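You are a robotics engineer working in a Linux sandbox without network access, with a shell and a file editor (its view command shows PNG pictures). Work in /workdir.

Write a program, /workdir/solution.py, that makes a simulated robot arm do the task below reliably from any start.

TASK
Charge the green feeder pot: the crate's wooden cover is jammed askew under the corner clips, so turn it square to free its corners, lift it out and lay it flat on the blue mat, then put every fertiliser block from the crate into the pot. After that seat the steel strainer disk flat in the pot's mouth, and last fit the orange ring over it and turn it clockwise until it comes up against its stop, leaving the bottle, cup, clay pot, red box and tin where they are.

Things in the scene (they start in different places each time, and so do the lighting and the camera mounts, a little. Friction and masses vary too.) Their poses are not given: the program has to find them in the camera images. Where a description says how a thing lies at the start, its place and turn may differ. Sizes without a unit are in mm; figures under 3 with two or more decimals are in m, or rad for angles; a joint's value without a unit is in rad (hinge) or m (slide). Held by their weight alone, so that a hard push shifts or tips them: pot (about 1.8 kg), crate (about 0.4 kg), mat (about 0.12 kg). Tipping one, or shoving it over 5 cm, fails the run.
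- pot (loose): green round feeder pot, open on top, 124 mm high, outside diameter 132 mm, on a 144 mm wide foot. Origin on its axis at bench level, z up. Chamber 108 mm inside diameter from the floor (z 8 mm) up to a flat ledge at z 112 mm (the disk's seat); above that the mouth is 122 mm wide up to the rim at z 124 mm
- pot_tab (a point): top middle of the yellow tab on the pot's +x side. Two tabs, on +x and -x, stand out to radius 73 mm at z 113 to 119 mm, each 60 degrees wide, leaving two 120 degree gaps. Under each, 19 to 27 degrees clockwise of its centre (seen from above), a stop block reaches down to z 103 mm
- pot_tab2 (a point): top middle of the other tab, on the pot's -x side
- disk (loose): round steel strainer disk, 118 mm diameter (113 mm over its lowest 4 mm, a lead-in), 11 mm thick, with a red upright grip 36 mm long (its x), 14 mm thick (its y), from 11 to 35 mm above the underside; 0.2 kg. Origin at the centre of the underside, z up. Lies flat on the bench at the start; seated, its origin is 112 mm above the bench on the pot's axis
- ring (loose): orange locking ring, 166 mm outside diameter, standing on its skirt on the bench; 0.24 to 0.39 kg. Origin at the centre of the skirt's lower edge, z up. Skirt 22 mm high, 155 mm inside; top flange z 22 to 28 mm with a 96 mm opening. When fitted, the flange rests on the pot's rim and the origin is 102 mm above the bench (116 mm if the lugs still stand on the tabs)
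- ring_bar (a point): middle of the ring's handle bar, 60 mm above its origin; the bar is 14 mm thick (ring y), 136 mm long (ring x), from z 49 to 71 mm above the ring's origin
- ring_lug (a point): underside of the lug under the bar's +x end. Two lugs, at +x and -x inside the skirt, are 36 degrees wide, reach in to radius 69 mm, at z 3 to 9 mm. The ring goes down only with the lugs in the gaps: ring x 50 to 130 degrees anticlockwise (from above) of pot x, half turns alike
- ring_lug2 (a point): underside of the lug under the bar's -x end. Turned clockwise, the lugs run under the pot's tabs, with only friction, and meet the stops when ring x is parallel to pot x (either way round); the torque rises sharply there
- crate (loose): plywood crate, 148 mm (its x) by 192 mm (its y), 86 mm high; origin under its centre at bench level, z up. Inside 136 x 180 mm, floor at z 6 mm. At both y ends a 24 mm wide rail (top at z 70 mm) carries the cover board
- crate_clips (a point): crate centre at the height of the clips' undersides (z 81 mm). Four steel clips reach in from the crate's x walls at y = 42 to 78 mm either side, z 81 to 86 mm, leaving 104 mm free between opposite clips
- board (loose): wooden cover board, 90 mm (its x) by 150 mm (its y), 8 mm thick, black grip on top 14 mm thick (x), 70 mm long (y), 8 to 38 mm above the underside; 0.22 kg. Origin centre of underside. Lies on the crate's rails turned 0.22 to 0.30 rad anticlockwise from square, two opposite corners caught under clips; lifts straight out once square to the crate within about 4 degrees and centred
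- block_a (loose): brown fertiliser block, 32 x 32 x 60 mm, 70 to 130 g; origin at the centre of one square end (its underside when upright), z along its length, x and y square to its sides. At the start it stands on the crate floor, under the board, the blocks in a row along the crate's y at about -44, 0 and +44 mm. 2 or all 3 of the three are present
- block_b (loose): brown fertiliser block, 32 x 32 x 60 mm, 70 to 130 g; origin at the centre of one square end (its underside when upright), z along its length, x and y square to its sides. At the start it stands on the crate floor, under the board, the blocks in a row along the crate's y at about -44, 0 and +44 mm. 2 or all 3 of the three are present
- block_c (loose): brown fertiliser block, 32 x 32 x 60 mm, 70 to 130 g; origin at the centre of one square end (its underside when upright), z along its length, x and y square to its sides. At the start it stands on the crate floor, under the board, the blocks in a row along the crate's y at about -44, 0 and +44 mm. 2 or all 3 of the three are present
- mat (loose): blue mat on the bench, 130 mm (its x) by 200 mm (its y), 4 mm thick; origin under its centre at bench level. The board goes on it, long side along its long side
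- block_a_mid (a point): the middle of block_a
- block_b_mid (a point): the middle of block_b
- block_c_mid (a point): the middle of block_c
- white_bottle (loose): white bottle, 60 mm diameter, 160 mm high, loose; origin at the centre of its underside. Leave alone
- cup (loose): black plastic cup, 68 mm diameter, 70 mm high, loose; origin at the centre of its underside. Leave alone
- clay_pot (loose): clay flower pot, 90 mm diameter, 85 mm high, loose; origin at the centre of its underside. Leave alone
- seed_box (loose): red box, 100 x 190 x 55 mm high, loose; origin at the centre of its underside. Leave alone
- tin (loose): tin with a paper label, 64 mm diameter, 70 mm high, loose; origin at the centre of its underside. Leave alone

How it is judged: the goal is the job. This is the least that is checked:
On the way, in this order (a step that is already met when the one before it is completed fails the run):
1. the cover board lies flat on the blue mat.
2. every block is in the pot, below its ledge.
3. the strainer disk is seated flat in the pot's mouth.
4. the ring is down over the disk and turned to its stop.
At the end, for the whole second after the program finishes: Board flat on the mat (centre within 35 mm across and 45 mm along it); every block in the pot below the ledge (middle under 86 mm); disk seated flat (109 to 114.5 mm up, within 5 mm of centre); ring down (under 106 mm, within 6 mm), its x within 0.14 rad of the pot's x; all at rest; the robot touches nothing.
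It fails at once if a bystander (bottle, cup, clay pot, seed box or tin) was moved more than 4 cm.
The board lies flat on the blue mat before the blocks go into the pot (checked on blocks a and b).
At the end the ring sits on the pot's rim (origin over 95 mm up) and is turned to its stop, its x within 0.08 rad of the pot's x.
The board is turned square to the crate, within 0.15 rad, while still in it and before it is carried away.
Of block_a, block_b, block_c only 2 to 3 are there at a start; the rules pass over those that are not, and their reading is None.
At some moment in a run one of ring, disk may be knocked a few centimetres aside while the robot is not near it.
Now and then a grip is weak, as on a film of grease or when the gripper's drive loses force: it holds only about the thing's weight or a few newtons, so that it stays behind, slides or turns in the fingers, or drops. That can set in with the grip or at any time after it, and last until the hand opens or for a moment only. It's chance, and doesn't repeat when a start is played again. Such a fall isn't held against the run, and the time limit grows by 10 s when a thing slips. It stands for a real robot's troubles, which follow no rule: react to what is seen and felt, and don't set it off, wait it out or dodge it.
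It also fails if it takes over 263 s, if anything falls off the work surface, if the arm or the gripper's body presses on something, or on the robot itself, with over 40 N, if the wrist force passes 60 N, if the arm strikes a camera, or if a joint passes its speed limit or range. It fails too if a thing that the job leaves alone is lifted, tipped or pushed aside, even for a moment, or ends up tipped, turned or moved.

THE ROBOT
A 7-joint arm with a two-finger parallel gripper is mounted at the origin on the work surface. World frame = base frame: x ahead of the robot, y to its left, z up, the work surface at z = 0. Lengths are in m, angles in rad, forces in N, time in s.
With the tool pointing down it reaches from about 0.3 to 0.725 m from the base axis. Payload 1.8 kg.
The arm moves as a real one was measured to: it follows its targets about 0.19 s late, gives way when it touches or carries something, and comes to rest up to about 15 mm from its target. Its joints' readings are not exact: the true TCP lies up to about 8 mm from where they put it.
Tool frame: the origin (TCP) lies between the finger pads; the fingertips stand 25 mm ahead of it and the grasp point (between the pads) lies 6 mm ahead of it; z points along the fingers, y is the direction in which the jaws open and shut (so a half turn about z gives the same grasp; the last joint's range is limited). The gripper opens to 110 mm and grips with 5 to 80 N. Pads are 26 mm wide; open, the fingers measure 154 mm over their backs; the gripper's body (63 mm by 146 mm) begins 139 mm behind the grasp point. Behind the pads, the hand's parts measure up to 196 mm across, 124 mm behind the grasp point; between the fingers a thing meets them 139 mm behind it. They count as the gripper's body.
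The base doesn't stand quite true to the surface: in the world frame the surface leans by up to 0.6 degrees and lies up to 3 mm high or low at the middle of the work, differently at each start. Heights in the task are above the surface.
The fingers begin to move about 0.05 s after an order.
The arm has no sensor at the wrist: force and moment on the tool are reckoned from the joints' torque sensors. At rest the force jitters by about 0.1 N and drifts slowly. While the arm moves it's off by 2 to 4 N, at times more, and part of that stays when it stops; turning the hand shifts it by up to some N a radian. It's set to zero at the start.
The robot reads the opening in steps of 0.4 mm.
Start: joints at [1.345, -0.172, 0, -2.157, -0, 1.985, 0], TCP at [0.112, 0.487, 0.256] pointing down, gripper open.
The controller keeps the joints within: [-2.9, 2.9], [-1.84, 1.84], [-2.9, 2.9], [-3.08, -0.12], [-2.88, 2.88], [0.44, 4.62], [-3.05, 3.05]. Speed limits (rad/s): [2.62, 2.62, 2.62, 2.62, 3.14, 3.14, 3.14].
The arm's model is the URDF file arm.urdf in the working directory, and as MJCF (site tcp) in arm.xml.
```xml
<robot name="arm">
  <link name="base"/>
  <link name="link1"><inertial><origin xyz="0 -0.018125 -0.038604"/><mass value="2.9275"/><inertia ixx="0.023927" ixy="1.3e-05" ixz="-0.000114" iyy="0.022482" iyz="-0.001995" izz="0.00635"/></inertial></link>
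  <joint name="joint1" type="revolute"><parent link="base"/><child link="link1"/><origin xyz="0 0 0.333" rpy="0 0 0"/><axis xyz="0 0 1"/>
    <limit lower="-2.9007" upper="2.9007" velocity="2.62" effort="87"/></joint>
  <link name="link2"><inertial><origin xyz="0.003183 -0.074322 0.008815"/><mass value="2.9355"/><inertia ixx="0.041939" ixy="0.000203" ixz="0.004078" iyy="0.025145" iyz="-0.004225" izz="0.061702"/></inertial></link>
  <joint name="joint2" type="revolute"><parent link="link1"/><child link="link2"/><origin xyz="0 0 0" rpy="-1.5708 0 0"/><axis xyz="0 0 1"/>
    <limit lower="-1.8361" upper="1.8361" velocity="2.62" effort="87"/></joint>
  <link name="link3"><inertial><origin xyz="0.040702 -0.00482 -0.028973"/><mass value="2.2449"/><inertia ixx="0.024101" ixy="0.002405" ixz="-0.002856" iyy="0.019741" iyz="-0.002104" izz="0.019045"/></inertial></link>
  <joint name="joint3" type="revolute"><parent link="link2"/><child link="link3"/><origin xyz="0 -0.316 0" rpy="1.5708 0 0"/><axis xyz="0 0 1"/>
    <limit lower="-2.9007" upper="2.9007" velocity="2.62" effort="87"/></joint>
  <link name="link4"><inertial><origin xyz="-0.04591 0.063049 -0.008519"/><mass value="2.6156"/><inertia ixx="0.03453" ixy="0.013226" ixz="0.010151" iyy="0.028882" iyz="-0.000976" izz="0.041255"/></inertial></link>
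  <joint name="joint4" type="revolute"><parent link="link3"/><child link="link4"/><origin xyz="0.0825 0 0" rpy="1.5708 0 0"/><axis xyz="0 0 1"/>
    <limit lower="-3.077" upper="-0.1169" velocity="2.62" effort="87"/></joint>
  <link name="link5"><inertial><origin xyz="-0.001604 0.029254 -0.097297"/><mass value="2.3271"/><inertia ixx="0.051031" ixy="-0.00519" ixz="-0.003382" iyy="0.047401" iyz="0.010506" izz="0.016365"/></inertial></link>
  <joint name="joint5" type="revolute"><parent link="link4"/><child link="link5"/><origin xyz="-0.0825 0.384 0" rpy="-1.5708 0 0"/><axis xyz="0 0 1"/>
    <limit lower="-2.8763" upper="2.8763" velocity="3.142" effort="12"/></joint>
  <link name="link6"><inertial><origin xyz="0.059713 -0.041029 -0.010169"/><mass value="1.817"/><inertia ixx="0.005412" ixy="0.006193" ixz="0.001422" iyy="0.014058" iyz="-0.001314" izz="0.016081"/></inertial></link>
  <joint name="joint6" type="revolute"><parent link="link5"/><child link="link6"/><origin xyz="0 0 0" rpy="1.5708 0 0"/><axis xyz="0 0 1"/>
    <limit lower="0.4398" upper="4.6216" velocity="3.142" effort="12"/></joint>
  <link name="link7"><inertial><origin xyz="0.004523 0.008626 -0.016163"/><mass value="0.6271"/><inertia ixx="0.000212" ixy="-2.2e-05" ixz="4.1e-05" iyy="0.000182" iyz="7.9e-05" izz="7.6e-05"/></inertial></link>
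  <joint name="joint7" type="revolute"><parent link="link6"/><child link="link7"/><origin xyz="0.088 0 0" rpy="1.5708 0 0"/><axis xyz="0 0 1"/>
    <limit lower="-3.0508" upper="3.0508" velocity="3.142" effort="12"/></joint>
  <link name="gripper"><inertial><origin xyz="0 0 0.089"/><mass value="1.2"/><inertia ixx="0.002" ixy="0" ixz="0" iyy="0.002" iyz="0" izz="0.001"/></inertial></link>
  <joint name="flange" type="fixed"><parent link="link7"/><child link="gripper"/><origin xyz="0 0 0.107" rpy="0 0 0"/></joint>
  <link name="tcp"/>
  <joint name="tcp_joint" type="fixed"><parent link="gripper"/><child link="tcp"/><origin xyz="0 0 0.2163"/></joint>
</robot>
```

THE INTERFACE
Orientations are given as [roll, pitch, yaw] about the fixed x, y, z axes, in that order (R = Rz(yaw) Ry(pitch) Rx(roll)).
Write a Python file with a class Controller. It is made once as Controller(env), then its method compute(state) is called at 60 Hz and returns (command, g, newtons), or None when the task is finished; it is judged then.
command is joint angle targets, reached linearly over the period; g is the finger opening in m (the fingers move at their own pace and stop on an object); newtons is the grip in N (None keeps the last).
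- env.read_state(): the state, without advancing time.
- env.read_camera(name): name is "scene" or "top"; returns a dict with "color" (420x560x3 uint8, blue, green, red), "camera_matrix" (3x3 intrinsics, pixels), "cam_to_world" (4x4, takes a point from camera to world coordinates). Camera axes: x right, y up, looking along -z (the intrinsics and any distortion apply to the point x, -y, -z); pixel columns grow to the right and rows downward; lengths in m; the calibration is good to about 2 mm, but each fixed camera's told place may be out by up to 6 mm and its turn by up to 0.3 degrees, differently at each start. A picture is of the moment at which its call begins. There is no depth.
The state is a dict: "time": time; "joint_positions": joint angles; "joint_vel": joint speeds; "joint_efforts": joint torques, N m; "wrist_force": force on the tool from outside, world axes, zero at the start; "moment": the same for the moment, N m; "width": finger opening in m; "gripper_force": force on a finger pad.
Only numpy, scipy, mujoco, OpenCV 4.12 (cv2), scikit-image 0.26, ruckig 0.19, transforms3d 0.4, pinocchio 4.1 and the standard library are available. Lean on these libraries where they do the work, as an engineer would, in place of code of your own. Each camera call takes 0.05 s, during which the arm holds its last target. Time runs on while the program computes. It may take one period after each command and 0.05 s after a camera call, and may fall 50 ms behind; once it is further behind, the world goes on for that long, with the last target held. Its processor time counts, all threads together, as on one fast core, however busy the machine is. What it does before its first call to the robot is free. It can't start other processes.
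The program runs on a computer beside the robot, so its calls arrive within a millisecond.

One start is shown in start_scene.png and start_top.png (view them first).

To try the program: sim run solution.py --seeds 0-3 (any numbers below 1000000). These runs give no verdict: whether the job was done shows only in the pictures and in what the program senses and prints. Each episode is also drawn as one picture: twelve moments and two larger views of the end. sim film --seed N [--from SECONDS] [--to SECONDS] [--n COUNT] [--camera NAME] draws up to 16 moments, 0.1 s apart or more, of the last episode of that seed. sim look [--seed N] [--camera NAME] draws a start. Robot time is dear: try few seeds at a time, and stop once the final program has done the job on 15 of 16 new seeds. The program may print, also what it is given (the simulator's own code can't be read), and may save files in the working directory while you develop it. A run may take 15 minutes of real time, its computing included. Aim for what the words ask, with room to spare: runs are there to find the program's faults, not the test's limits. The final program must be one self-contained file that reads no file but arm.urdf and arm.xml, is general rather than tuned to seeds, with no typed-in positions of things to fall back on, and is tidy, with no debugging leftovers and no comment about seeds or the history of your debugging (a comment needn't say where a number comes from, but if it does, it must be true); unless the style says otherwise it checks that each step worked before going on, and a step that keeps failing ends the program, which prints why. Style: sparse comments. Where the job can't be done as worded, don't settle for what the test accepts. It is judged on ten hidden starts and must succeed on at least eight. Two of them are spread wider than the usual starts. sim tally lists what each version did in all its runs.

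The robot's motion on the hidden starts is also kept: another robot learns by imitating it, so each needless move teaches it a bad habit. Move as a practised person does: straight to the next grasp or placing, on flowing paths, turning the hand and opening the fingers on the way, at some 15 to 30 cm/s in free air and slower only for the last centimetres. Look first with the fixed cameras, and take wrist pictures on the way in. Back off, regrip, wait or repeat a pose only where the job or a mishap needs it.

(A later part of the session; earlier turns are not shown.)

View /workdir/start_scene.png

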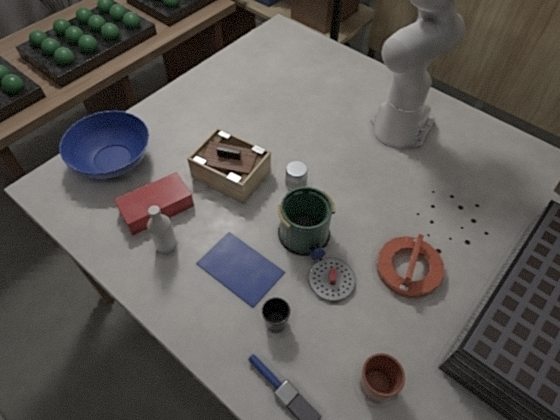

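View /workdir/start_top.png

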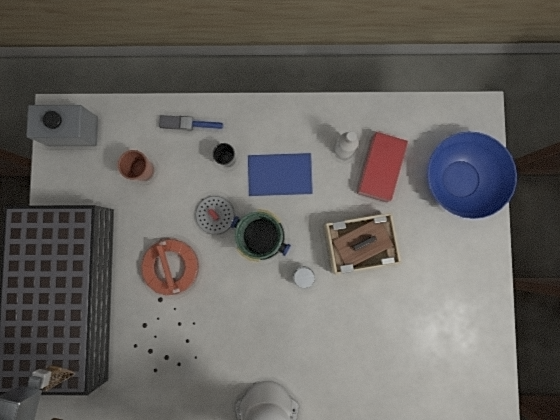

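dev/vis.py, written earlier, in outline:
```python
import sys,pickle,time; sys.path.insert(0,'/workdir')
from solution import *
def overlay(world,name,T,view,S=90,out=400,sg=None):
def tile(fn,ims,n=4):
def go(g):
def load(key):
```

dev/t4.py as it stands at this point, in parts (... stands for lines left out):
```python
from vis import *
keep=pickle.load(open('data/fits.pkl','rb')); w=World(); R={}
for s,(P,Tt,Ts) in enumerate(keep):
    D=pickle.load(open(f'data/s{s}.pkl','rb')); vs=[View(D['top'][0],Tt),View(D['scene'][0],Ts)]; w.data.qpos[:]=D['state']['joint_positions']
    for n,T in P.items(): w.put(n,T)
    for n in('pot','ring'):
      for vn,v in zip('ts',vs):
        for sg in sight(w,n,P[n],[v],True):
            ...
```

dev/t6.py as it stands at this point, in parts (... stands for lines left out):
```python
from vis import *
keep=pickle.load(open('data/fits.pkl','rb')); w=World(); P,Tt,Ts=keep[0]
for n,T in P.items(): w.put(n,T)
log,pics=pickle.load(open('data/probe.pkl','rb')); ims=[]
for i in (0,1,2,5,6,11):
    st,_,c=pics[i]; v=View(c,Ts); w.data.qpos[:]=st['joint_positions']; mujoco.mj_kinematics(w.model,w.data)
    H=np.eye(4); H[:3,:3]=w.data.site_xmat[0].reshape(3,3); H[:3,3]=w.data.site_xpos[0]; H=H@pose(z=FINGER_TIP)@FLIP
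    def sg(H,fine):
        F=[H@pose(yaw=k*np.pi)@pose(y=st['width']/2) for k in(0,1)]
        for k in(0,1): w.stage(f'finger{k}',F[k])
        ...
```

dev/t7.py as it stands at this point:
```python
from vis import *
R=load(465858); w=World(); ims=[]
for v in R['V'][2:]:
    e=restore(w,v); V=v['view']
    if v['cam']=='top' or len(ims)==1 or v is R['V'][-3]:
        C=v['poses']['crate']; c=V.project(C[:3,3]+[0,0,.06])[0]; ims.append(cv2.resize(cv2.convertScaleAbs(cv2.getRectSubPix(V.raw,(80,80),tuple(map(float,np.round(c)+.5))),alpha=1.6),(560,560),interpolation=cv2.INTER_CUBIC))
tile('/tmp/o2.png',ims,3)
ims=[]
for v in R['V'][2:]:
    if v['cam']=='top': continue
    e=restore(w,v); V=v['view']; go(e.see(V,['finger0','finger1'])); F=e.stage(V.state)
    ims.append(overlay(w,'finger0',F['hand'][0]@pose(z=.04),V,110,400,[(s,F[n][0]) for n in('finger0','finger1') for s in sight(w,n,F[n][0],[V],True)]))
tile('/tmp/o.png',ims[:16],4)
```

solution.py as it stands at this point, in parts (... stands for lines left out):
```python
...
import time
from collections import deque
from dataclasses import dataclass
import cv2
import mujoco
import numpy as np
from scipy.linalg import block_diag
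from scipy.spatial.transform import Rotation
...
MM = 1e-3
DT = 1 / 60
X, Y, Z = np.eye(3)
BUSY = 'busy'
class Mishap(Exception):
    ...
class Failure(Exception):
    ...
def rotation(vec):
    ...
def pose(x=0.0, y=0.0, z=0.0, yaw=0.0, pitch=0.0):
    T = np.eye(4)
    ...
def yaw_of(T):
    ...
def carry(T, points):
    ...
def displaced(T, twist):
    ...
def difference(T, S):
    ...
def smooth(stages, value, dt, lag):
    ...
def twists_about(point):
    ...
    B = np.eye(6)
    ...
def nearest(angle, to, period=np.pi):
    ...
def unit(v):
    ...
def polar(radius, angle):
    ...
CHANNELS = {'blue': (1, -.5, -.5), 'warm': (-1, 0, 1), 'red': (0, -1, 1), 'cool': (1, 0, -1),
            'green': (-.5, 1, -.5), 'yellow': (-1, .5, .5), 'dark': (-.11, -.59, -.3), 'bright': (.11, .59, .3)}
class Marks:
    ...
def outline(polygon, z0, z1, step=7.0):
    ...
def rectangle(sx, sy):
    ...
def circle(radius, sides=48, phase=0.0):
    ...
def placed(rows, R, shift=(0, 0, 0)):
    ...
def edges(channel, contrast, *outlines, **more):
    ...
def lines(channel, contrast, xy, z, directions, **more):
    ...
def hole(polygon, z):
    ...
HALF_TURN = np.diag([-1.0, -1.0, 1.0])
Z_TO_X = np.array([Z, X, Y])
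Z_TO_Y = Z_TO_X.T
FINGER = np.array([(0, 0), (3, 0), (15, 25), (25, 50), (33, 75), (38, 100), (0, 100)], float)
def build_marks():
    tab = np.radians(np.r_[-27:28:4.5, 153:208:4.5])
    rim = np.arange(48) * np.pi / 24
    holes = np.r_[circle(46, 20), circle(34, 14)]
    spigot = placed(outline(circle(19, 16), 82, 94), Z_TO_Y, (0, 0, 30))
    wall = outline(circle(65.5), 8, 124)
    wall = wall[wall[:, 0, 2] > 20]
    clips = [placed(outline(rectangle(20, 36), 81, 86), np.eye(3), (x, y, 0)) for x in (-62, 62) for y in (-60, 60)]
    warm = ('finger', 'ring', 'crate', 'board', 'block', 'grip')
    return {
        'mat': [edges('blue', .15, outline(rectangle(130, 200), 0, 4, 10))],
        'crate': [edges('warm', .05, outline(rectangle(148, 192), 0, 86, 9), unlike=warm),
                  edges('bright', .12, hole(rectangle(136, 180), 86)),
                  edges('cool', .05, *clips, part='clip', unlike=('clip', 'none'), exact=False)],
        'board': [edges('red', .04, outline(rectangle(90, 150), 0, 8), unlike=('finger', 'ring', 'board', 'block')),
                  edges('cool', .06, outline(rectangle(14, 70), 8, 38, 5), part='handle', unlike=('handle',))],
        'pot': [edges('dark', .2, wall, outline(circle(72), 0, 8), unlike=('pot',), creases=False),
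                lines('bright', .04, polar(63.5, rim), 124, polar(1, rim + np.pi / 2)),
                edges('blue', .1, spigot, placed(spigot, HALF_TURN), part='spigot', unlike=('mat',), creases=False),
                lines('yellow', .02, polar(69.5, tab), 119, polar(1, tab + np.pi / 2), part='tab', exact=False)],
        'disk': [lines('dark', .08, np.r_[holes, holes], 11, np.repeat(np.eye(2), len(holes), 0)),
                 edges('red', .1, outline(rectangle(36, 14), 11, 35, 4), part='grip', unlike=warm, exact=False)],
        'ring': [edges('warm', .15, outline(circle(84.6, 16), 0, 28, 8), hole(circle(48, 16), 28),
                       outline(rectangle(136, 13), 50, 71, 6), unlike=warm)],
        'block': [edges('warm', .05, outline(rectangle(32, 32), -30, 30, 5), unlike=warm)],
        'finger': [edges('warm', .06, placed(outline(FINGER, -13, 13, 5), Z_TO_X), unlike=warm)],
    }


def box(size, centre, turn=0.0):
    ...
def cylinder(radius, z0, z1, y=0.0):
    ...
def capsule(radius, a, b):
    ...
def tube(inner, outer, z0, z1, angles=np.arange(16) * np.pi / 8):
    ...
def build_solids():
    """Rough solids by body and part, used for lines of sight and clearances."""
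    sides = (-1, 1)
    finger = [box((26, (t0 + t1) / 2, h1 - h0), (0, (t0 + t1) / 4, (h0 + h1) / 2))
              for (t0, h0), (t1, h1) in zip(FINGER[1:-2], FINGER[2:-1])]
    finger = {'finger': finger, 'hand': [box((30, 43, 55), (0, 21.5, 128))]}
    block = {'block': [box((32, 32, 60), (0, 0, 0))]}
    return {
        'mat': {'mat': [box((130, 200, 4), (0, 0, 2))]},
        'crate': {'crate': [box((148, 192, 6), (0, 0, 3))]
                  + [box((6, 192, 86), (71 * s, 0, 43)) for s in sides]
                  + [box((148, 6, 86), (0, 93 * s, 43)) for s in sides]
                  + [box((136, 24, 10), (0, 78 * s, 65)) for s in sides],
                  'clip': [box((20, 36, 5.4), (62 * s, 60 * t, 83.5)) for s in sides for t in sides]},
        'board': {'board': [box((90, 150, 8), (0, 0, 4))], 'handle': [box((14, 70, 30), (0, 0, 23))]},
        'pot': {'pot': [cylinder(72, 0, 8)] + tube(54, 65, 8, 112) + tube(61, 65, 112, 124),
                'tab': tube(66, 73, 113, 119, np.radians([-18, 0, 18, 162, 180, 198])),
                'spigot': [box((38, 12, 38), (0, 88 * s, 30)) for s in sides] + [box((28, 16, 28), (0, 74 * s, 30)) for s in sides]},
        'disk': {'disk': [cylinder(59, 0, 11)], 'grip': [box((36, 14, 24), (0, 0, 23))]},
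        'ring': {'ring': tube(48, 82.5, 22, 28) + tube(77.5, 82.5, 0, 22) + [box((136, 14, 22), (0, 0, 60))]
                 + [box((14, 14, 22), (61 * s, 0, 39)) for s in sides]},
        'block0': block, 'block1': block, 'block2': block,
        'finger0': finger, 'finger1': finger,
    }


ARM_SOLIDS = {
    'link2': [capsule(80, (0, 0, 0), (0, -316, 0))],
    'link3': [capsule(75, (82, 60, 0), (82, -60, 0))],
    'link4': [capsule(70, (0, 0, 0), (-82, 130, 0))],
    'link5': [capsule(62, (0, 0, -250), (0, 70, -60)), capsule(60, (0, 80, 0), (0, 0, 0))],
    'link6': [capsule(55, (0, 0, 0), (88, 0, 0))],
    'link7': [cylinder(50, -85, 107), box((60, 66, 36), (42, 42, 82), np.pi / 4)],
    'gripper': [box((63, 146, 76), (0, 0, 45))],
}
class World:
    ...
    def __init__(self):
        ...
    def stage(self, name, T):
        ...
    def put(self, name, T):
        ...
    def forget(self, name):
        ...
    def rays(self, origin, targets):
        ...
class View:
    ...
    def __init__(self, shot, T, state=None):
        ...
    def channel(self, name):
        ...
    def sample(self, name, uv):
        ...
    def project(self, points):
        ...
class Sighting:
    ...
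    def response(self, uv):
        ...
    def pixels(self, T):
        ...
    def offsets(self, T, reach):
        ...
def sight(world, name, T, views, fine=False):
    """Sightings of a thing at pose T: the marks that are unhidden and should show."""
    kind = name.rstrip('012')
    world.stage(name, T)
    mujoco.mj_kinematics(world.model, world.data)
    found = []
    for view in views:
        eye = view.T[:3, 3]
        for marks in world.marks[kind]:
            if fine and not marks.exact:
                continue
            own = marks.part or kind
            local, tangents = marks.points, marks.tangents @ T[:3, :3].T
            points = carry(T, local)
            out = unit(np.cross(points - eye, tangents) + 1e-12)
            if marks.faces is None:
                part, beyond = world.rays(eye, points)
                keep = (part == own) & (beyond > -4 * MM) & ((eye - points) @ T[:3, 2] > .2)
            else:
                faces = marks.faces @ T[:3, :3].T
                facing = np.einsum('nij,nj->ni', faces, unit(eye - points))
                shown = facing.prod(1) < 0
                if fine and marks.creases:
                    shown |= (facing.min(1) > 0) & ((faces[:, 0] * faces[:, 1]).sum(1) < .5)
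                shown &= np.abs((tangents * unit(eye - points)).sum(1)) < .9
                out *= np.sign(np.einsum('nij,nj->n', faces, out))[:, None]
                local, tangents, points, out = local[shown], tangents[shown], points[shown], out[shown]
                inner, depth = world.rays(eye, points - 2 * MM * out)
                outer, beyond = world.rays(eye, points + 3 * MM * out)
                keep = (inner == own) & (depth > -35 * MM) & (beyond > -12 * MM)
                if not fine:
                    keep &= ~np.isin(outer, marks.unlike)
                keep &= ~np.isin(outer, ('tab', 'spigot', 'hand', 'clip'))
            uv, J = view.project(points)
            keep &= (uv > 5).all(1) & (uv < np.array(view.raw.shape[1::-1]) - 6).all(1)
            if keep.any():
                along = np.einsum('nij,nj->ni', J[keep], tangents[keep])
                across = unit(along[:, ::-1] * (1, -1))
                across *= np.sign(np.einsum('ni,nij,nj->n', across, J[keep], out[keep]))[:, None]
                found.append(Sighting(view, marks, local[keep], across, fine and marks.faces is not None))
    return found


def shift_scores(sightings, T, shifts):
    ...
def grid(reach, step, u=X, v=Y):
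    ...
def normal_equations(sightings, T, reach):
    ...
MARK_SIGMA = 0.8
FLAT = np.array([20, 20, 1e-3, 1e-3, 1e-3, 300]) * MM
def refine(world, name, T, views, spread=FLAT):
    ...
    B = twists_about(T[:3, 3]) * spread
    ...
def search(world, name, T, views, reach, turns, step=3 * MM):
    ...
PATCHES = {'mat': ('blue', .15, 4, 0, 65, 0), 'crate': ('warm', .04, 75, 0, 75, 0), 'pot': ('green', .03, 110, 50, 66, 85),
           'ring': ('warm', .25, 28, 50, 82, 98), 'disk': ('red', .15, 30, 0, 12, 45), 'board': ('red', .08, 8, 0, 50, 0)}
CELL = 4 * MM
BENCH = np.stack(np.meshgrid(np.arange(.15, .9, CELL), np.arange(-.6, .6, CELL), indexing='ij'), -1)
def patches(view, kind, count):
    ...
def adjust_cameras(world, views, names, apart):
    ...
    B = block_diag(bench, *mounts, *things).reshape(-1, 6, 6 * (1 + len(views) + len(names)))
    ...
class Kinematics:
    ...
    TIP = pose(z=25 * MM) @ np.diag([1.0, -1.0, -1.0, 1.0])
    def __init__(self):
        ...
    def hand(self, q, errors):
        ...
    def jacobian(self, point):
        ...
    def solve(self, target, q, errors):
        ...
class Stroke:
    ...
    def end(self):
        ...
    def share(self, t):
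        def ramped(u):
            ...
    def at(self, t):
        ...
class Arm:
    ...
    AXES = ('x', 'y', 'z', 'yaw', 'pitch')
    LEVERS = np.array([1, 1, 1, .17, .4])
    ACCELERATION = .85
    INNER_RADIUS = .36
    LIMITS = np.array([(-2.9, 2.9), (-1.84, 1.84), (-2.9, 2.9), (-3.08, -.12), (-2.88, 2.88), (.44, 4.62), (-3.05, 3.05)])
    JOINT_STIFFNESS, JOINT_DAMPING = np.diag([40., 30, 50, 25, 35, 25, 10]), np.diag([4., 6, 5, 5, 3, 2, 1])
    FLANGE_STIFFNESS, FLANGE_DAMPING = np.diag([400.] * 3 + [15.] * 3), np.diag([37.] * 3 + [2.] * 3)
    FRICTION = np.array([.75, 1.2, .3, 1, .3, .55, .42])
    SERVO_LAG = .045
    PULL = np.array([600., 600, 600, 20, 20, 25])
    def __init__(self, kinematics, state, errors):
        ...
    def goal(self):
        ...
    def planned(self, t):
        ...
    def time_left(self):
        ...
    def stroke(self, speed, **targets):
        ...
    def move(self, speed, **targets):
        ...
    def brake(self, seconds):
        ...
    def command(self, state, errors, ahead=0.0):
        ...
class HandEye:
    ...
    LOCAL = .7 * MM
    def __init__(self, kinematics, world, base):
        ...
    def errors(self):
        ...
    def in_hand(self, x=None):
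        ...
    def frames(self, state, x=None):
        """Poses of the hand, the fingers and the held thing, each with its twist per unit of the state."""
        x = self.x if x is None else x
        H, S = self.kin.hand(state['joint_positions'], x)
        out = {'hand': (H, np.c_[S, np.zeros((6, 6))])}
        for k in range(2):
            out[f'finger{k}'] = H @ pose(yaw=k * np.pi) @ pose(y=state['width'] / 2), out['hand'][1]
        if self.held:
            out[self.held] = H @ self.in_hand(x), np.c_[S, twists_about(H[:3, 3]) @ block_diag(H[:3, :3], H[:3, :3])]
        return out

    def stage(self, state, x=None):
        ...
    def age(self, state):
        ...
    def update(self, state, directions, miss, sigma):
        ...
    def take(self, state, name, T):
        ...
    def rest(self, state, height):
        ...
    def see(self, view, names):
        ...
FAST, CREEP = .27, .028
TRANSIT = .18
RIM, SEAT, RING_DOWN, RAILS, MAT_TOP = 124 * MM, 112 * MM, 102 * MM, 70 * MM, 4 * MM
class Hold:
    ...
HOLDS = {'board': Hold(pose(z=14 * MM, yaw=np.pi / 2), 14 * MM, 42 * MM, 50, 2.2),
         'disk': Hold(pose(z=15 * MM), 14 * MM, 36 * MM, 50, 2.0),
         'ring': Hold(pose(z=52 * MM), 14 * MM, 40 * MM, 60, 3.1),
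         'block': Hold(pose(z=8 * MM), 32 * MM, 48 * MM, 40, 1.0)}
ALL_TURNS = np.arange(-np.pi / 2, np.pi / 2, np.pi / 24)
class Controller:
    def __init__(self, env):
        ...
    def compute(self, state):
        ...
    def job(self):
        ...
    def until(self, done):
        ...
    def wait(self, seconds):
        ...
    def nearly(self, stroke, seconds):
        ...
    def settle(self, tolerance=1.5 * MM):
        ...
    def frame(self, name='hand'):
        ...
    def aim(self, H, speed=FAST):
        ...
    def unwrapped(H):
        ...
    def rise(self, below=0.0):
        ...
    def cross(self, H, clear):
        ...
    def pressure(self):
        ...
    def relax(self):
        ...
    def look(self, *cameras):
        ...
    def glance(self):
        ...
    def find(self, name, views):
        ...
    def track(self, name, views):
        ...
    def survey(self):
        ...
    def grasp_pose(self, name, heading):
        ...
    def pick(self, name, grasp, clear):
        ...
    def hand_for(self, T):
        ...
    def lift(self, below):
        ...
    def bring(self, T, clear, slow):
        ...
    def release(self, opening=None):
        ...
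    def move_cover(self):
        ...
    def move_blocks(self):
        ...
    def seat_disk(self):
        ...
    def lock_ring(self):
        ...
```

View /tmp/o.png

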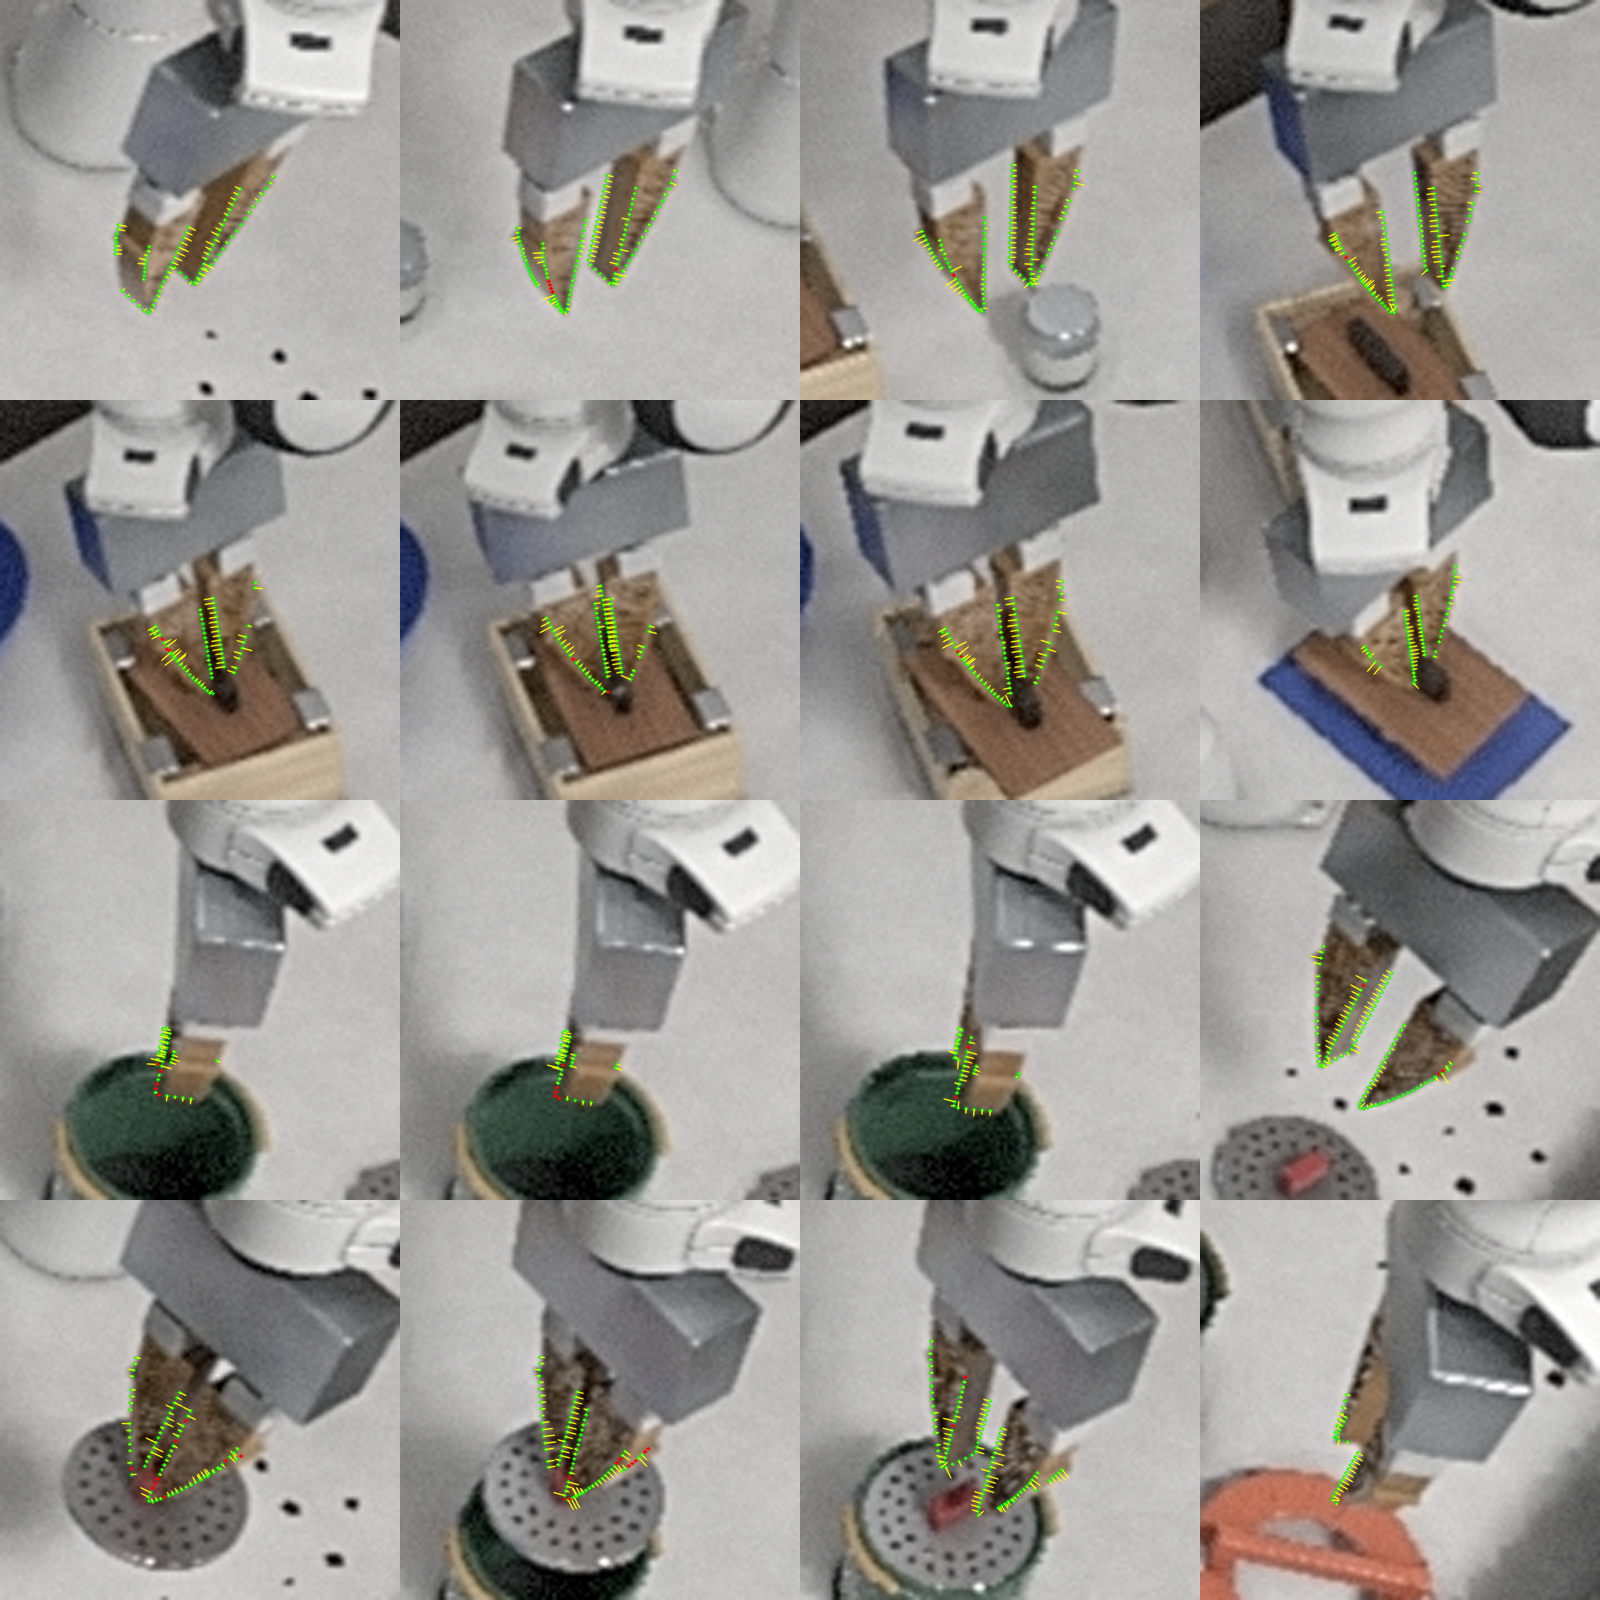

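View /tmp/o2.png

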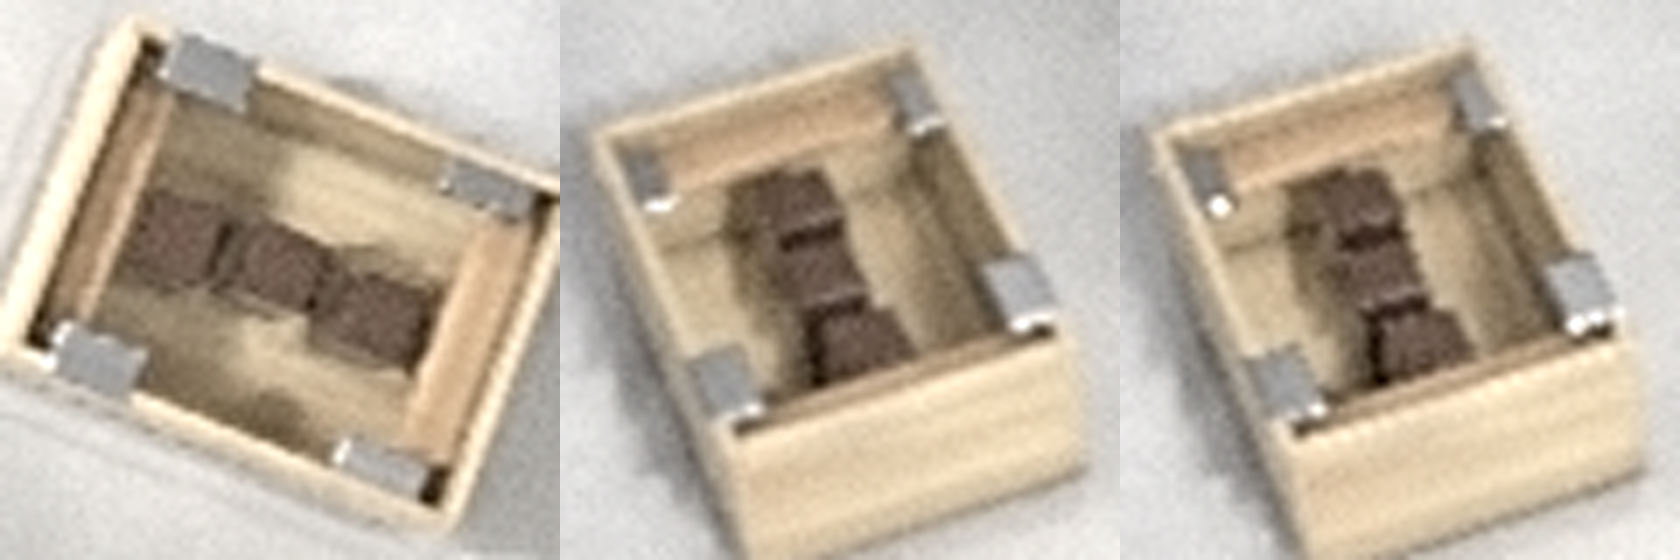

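```bash
cd /workdir; python - <<'E'
s=open('solution.py').read()
s=s.replace("""        'finger': [edges(""","""        'body': [edges('dark', .1, outline(rectangle(63, 146), 158, 232, 9))],
        'finger': [edges(""")
s=s.replace("""    'gripper': [box((63, 146, 76), (0, 0, 45))],
""","")
s=s.replace("""        'finger0': finger,""","""        'body': {'body': [box((63, 146, 74), (0, 0, 195))]},
        'finger0': finger,""")
s=s.replace("edges('dark', .1, outline(rectangle(63","edges('cool', .1, outline(rectangle(63")
s=s.replace("""        for k in range(2):
            out[f'finger""","""        out['body'] = out['hand']
        for k in range(2):
            out[f'finger""")
s=s.replace("shown &= np.abs((tangents * unit(eye - points)).sum(1)) < .9\n","shown &= np.abs((tangents * unit(eye - points)).sum(1)) < .95\n")
open('solution.py','w').write(s)
E
cat > dev/geo.py <<'E'
from vis import *
import solution as S
w=World(); runs=[]
for key in sys.argv[1:]:
    R=load(key); runs.append([v for v in R['V'][2:] if v['cam']=='scene' and v['eye']]); 
    for v in runs[-1]: v['x0']=R['V'][2]['eye']; v['xe']=R['eye']
keep=pickle.load(open('data/fits.pkl','rb')); P,Tt,Ts=keep[0]; log,pics=pickle.load(open('data/probe.pkl','rb'))
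for n,T in P.items(): w.put(n,T)
e=HandEye(KIN,w,np.zeros(6)); x0=(e.x.copy(),e.P.copy(),None,np.eye(4)); pr=[]
for i in(0,1,2,3,4,6,10,11):
    st,_,c=pics[i]; V=View(c,Ts,st); go(e.see(V,['finger0','finger1'])); pr.append(dict(view=V,state=st,poses=P,x0=x0))
for v in pr: v['eye']=(e.x.copy(),e.P.copy(),None,np.eye(4)); v['xe']=e.x.copy()
runs.append(pr)
names=['inner','side','tip','b0','b1','b2','b3','Bx','By','Bz0','Bz1']; NG=len(names)
def face(kind,n,p):
    if kind=='body': return names.index('Bx' if abs(n[0])>.9 else 'By' if abs(n[1])>.9 else 'Bz0' if n[2]<0 else 'Bz1')
    if abs(n[0])>.9: return 1
    if n[1]<-.9: return 0
    if n[2]<-.95: return 2
    if n[2]>.95: return None
    return 3+min(3,int(p[2]/.025-1e-6))
N=NG+13*len(runs); X=np.zeros(N); rows=[]; ims=[]
Hs=np.zeros((N,N)); gs=np.zeros(N); data=[]
for k,vs in enumerate(runs):
    for v in vs:
        e=restore(w,v); e.x[:13]=v['xe'][:13]; e.x[13:16]=0; F=e.stage(v['state']); sg=[]
        for n in('finger0','finger1','body'):
            T,Sx=F[n]
            for s in sight(w,n,T,[v['view']],True):
                o,ww,A=s.offsets(T,2); sg.append((s,T)); J=np.zeros((len(o),N)); J[:,NG+13*k:NG+13*k+13]=(A@Sx)[:,:13]
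                for i,p in enumerate(s.local):
                    j=np.argmin(np.linalg.norm(s.marks.points-p,axis=1)); M=np.linalg.pinv(np.r_[s.marks.faces[j],s.marks.tangents[j][None]])
                    for c in(0,1):
                        f=face(n,s.marks.faces[j][c],p)
                        if f is not None: J[i,f]+=A[i,:3]@T[:3,:3]@M[:,c]
                data.append((J,o,ww,n))
        ims.append(overlay(w,'finger0',F['hand'][0]@pose(z=.09),v['view'],140,400,sg))
Pi=block_diag(np.eye(NG)/.003**2,*[np.linalg.inv(vs[0]['x0'][1][:13,:13]) for vs in runs]); Pi[names.index('Bz0'),names.index('Bz0')]=1/.0005**2
off=np.r_[np.zeros(NG),*[vs[0]['x0'][0][:13]-vs[0]['xe'][:13] for vs in runs]]
J=np.vstack([d[0] for d in data]);o=np.concatenate([d[1] for d in data]);ww=np.concatenate([d[2] for d in data])
for it in range(20):
    r=o-J@X; W=ww/(1+(r/.7)**2)**2/1.5**2; Hm=J.T@(J*W[:,None])+Pi; X=np.linalg.solve(Hm,J.T@(W*o)+Pi@off)
sd=np.sqrt(np.diag(np.linalg.inv(Hm))); print({n:(round(X[i]*1000,2),round(sd[i]*1000,2)) for i,n in enumerate(names)})
for k,vs in enumerate(runs):
    e=restore(w,vs[-1]); Hh,Sx=e.frames(vs[-1]['state'])['hand']; print('hand shift',np.linalg.solve(twists_about(Hh[:3,3]),Sx[:,:13]@X[NG+13*k:NG+13*k+13])*1000)
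for n in('finger0','body'):
    r=np.concatenate([(d[1]-d[0]@X)[d[2]>.3] for d in data if d[3]==n]); print(n,len(r),np.median(abs(r)))
tile('/tmp/o.png',ims[1:17],4)
E
python dev/geo.py 465858
```

View /tmp/o.png

```text
{'inner': (np.float64(-0.02), np.float64(0.23)), 'side': (np.float64(-1.09), np.float64(0.21)), 'tip': (np.float64(-0.77), np.float64(1.32)), 'b0': (np.float64(-0.78), np.float64(0.57)), 'b1': (np.float64(-0.6), np.float64(0.55)), 'b2': (np.float64(-0.1), np.float64(0.49)), 'b3': (np.float64(1.17), np.float64(0.53)), 'Bx': (np.float64(-0.6), np.float64(0.46)), 'By': (np.float64(-1.34), np.float64(0.44)), 'Bz0': (np.float64(-0.06), np.float64(0.48)), 'Bz1': (np.float64(-0.34), np.float64(1.05))}
hand shift [-0.154  0.144 -1.829  0.329  0.74  -1.887]
hand shift [ 0.056  0.464 -1.403  0.333 -1.016  0.827]
finger0 934 0.3878456934050679
body 490 0.7553374334898971
```

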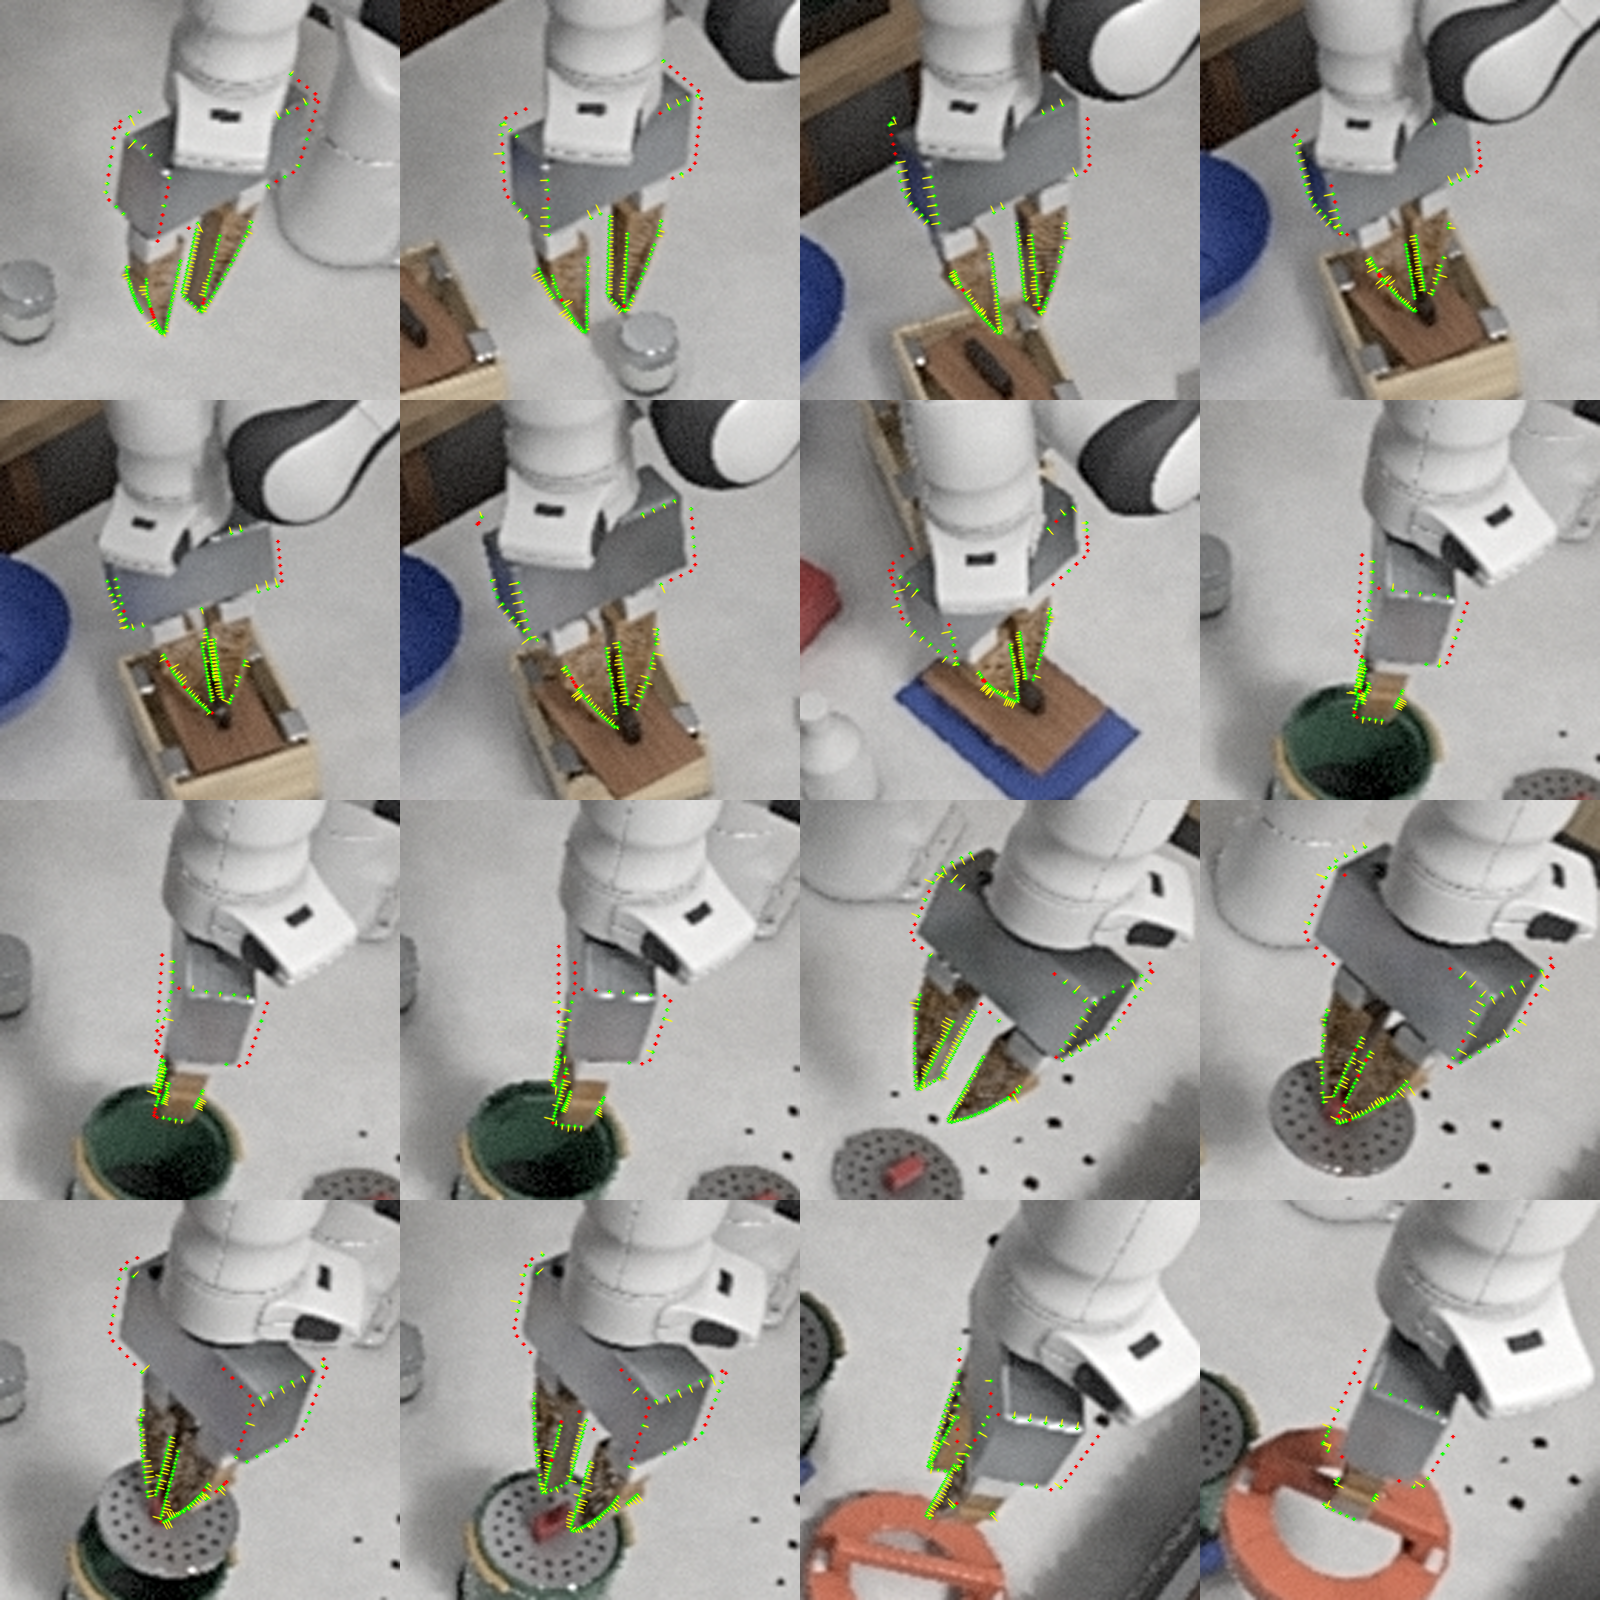

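```bash
cd /workdir; sed -i 's/rectangle(63, 146), 158, 232/rectangle(50, 145), 158, 231/; s/box((63, 146, 74), (0, 0, 195))/box((50, 145, 73), (0, 0, 194.5))/; s/outline(FINGER, -13, 13, 5)/outline(FINGER, -12, 12, 5)/; s/box((26, (t0/box((24, (t0/' solution.py; sed -i 's/(round(X\[i\]\*1000,2),round(sd\[i\]\*1000,2))/"%.2f+-%.2f"%(X[i]*1000,sd[i]*1000)/' dev/geo.py; python dev/geo.py 465858; python - <<'E'
import sys; sys.path.insert(0,'dev')
from vis import *
R=load(465858); v=[v for v in R['V'] if v['cam']=='top'][-1]; C=v['poses']['crate']
for V in (v['view'],R['V'][-3]['view']):
  for lab,p in dict(b0=(0,.044,.066),b1=(0,0,.066),b2=(0,-.044,.066),f1=(.04,0,.006),f2=(-.04,0,.006),f3=(-.03,.03,.006),f4=(.03,.03,.006),rail=(0,.078,.07),rail2=(0,-.078,.07)).items():
    u=V.project(carry(C,np.array(p)))[0]; c=cv2.getRectSubPix(V.raw,(5,5),tuple(map(float,u))).reshape(-1,3).mean(0)/V.white; print(lab,c,((c[2]-c[1])/c.mean()).round(2),((c[1]-c[0])/c.mean()).round(2))
L=R['L']
for l in L:
    if 27.65<l['time']<28.0: print(round(l['time'],2),l['hand'][2,3].round(4),l['wrist_force'])
E
```

View /tmp/o.png

```text
{'inner': '0.15+-0.23', 'side': '-0.08+-0.20', 'tip': '-1.16+-1.19', 'b0': '-0.91+-0.51', 'b1': '-0.33+-0.51', 'b2': '-0.15+-0.46', 'b3': '0.56+-0.52', 'Bx': '-1.53+-0.23', 'By': '-1.16+-0.27', 'Bz0': '-0.13+-0.48', 'Bz1': '-0.81+-0.88'}
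hand shift [ 1.052  0.932 -0.621  1.129  2.805  2.211]
hand shift [ 0.082  0.159 -1.32   0.822 -2.178 -1.644]
finger0 941 0.38479282389881264
body 847 0.38207654639200195
b0 [0.369 0.424 0.514] 0.21 0.13
b1 [0.371 0.423 0.507] 0.19 0.12
b2 [0.362 0.415 0.498] 0.2 0.12
f1 [0.635 0.755 0.823] 0.09 0.16
f2 [0.497 0.607 0.677] 0.12 0.19
f3 [0.507 0.606 0.665] 0.1 0.17
f4 [0.398 0.486 0.552] 0.14 0.18
rail [0.494 0.619 0.726] 0.17 0.2
rail2 [0.692 0.843 0.97 ] 0.15 0.18
b0 [0.363 0.415 0.5  ] 0.2 0.12
b1 [0.353 0.406 0.489] 0.2 0.13
b2 [0.336 0.394 0.479] 0.21 0.15
f1 [0.637 0.694 0.728] 0.05 0.08
f2 [0.488 0.598 0.671] 0.12 0.19
f3 [0.881 1.025 1.105] 0.08 0.14
f4 [0.857 0.992 1.07 ] 0.08 0.14
rail [0.804 0.937 1.024] 0.09 0.14
rail2 [0.686 0.83  0.95 ] 0.15 0.17
27.66 0.0296 [-0.173  1.339  0.572]
27.68 0.028 [ 0.884  1.602 -0.368]
27.69 0.0266 [ 0.387  2.306 -0.503]
27.71 0.0253 [0.274 1.255 0.218]
27.73 0.024 [-0.247  1.727  0.98 ]
27.74 0.0228 [-0.296  2.242 -0.288]
27.76 0.0217 [-0.255  1.617  0.79 ]
27.77 0.0207 [0.077 0.583 0.613]
27.79 0.0197 [0.082 1.465 0.298]
27.81 0.0188 [-0.388  0.996  0.414]
27.82 0.0179 [-0.82  -0.143  0.14 ]
27.84 0.017 [-1.747 -0.063 -0.382]
27.86 0.0163 [-0.312  0.155  0.317]
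27.88 0.0155 [-1.048  0.003  1.046]
27.89 0.0149 [-0.765 -0.507  5.425]
27.91 0.0146 [-0.98  -0.903 10.649]
27.93 0.0146 [-2.334 -1.988 10.096]
27.94 0.0149 [-2.411 -0.946  6.246]
27.96 0.0152 [-0.142  0.779  2.861]
27.98 0.0155 [0.142 1.263 1.195]
27.99 0.0157 [0.561 1.131 0.725]
```

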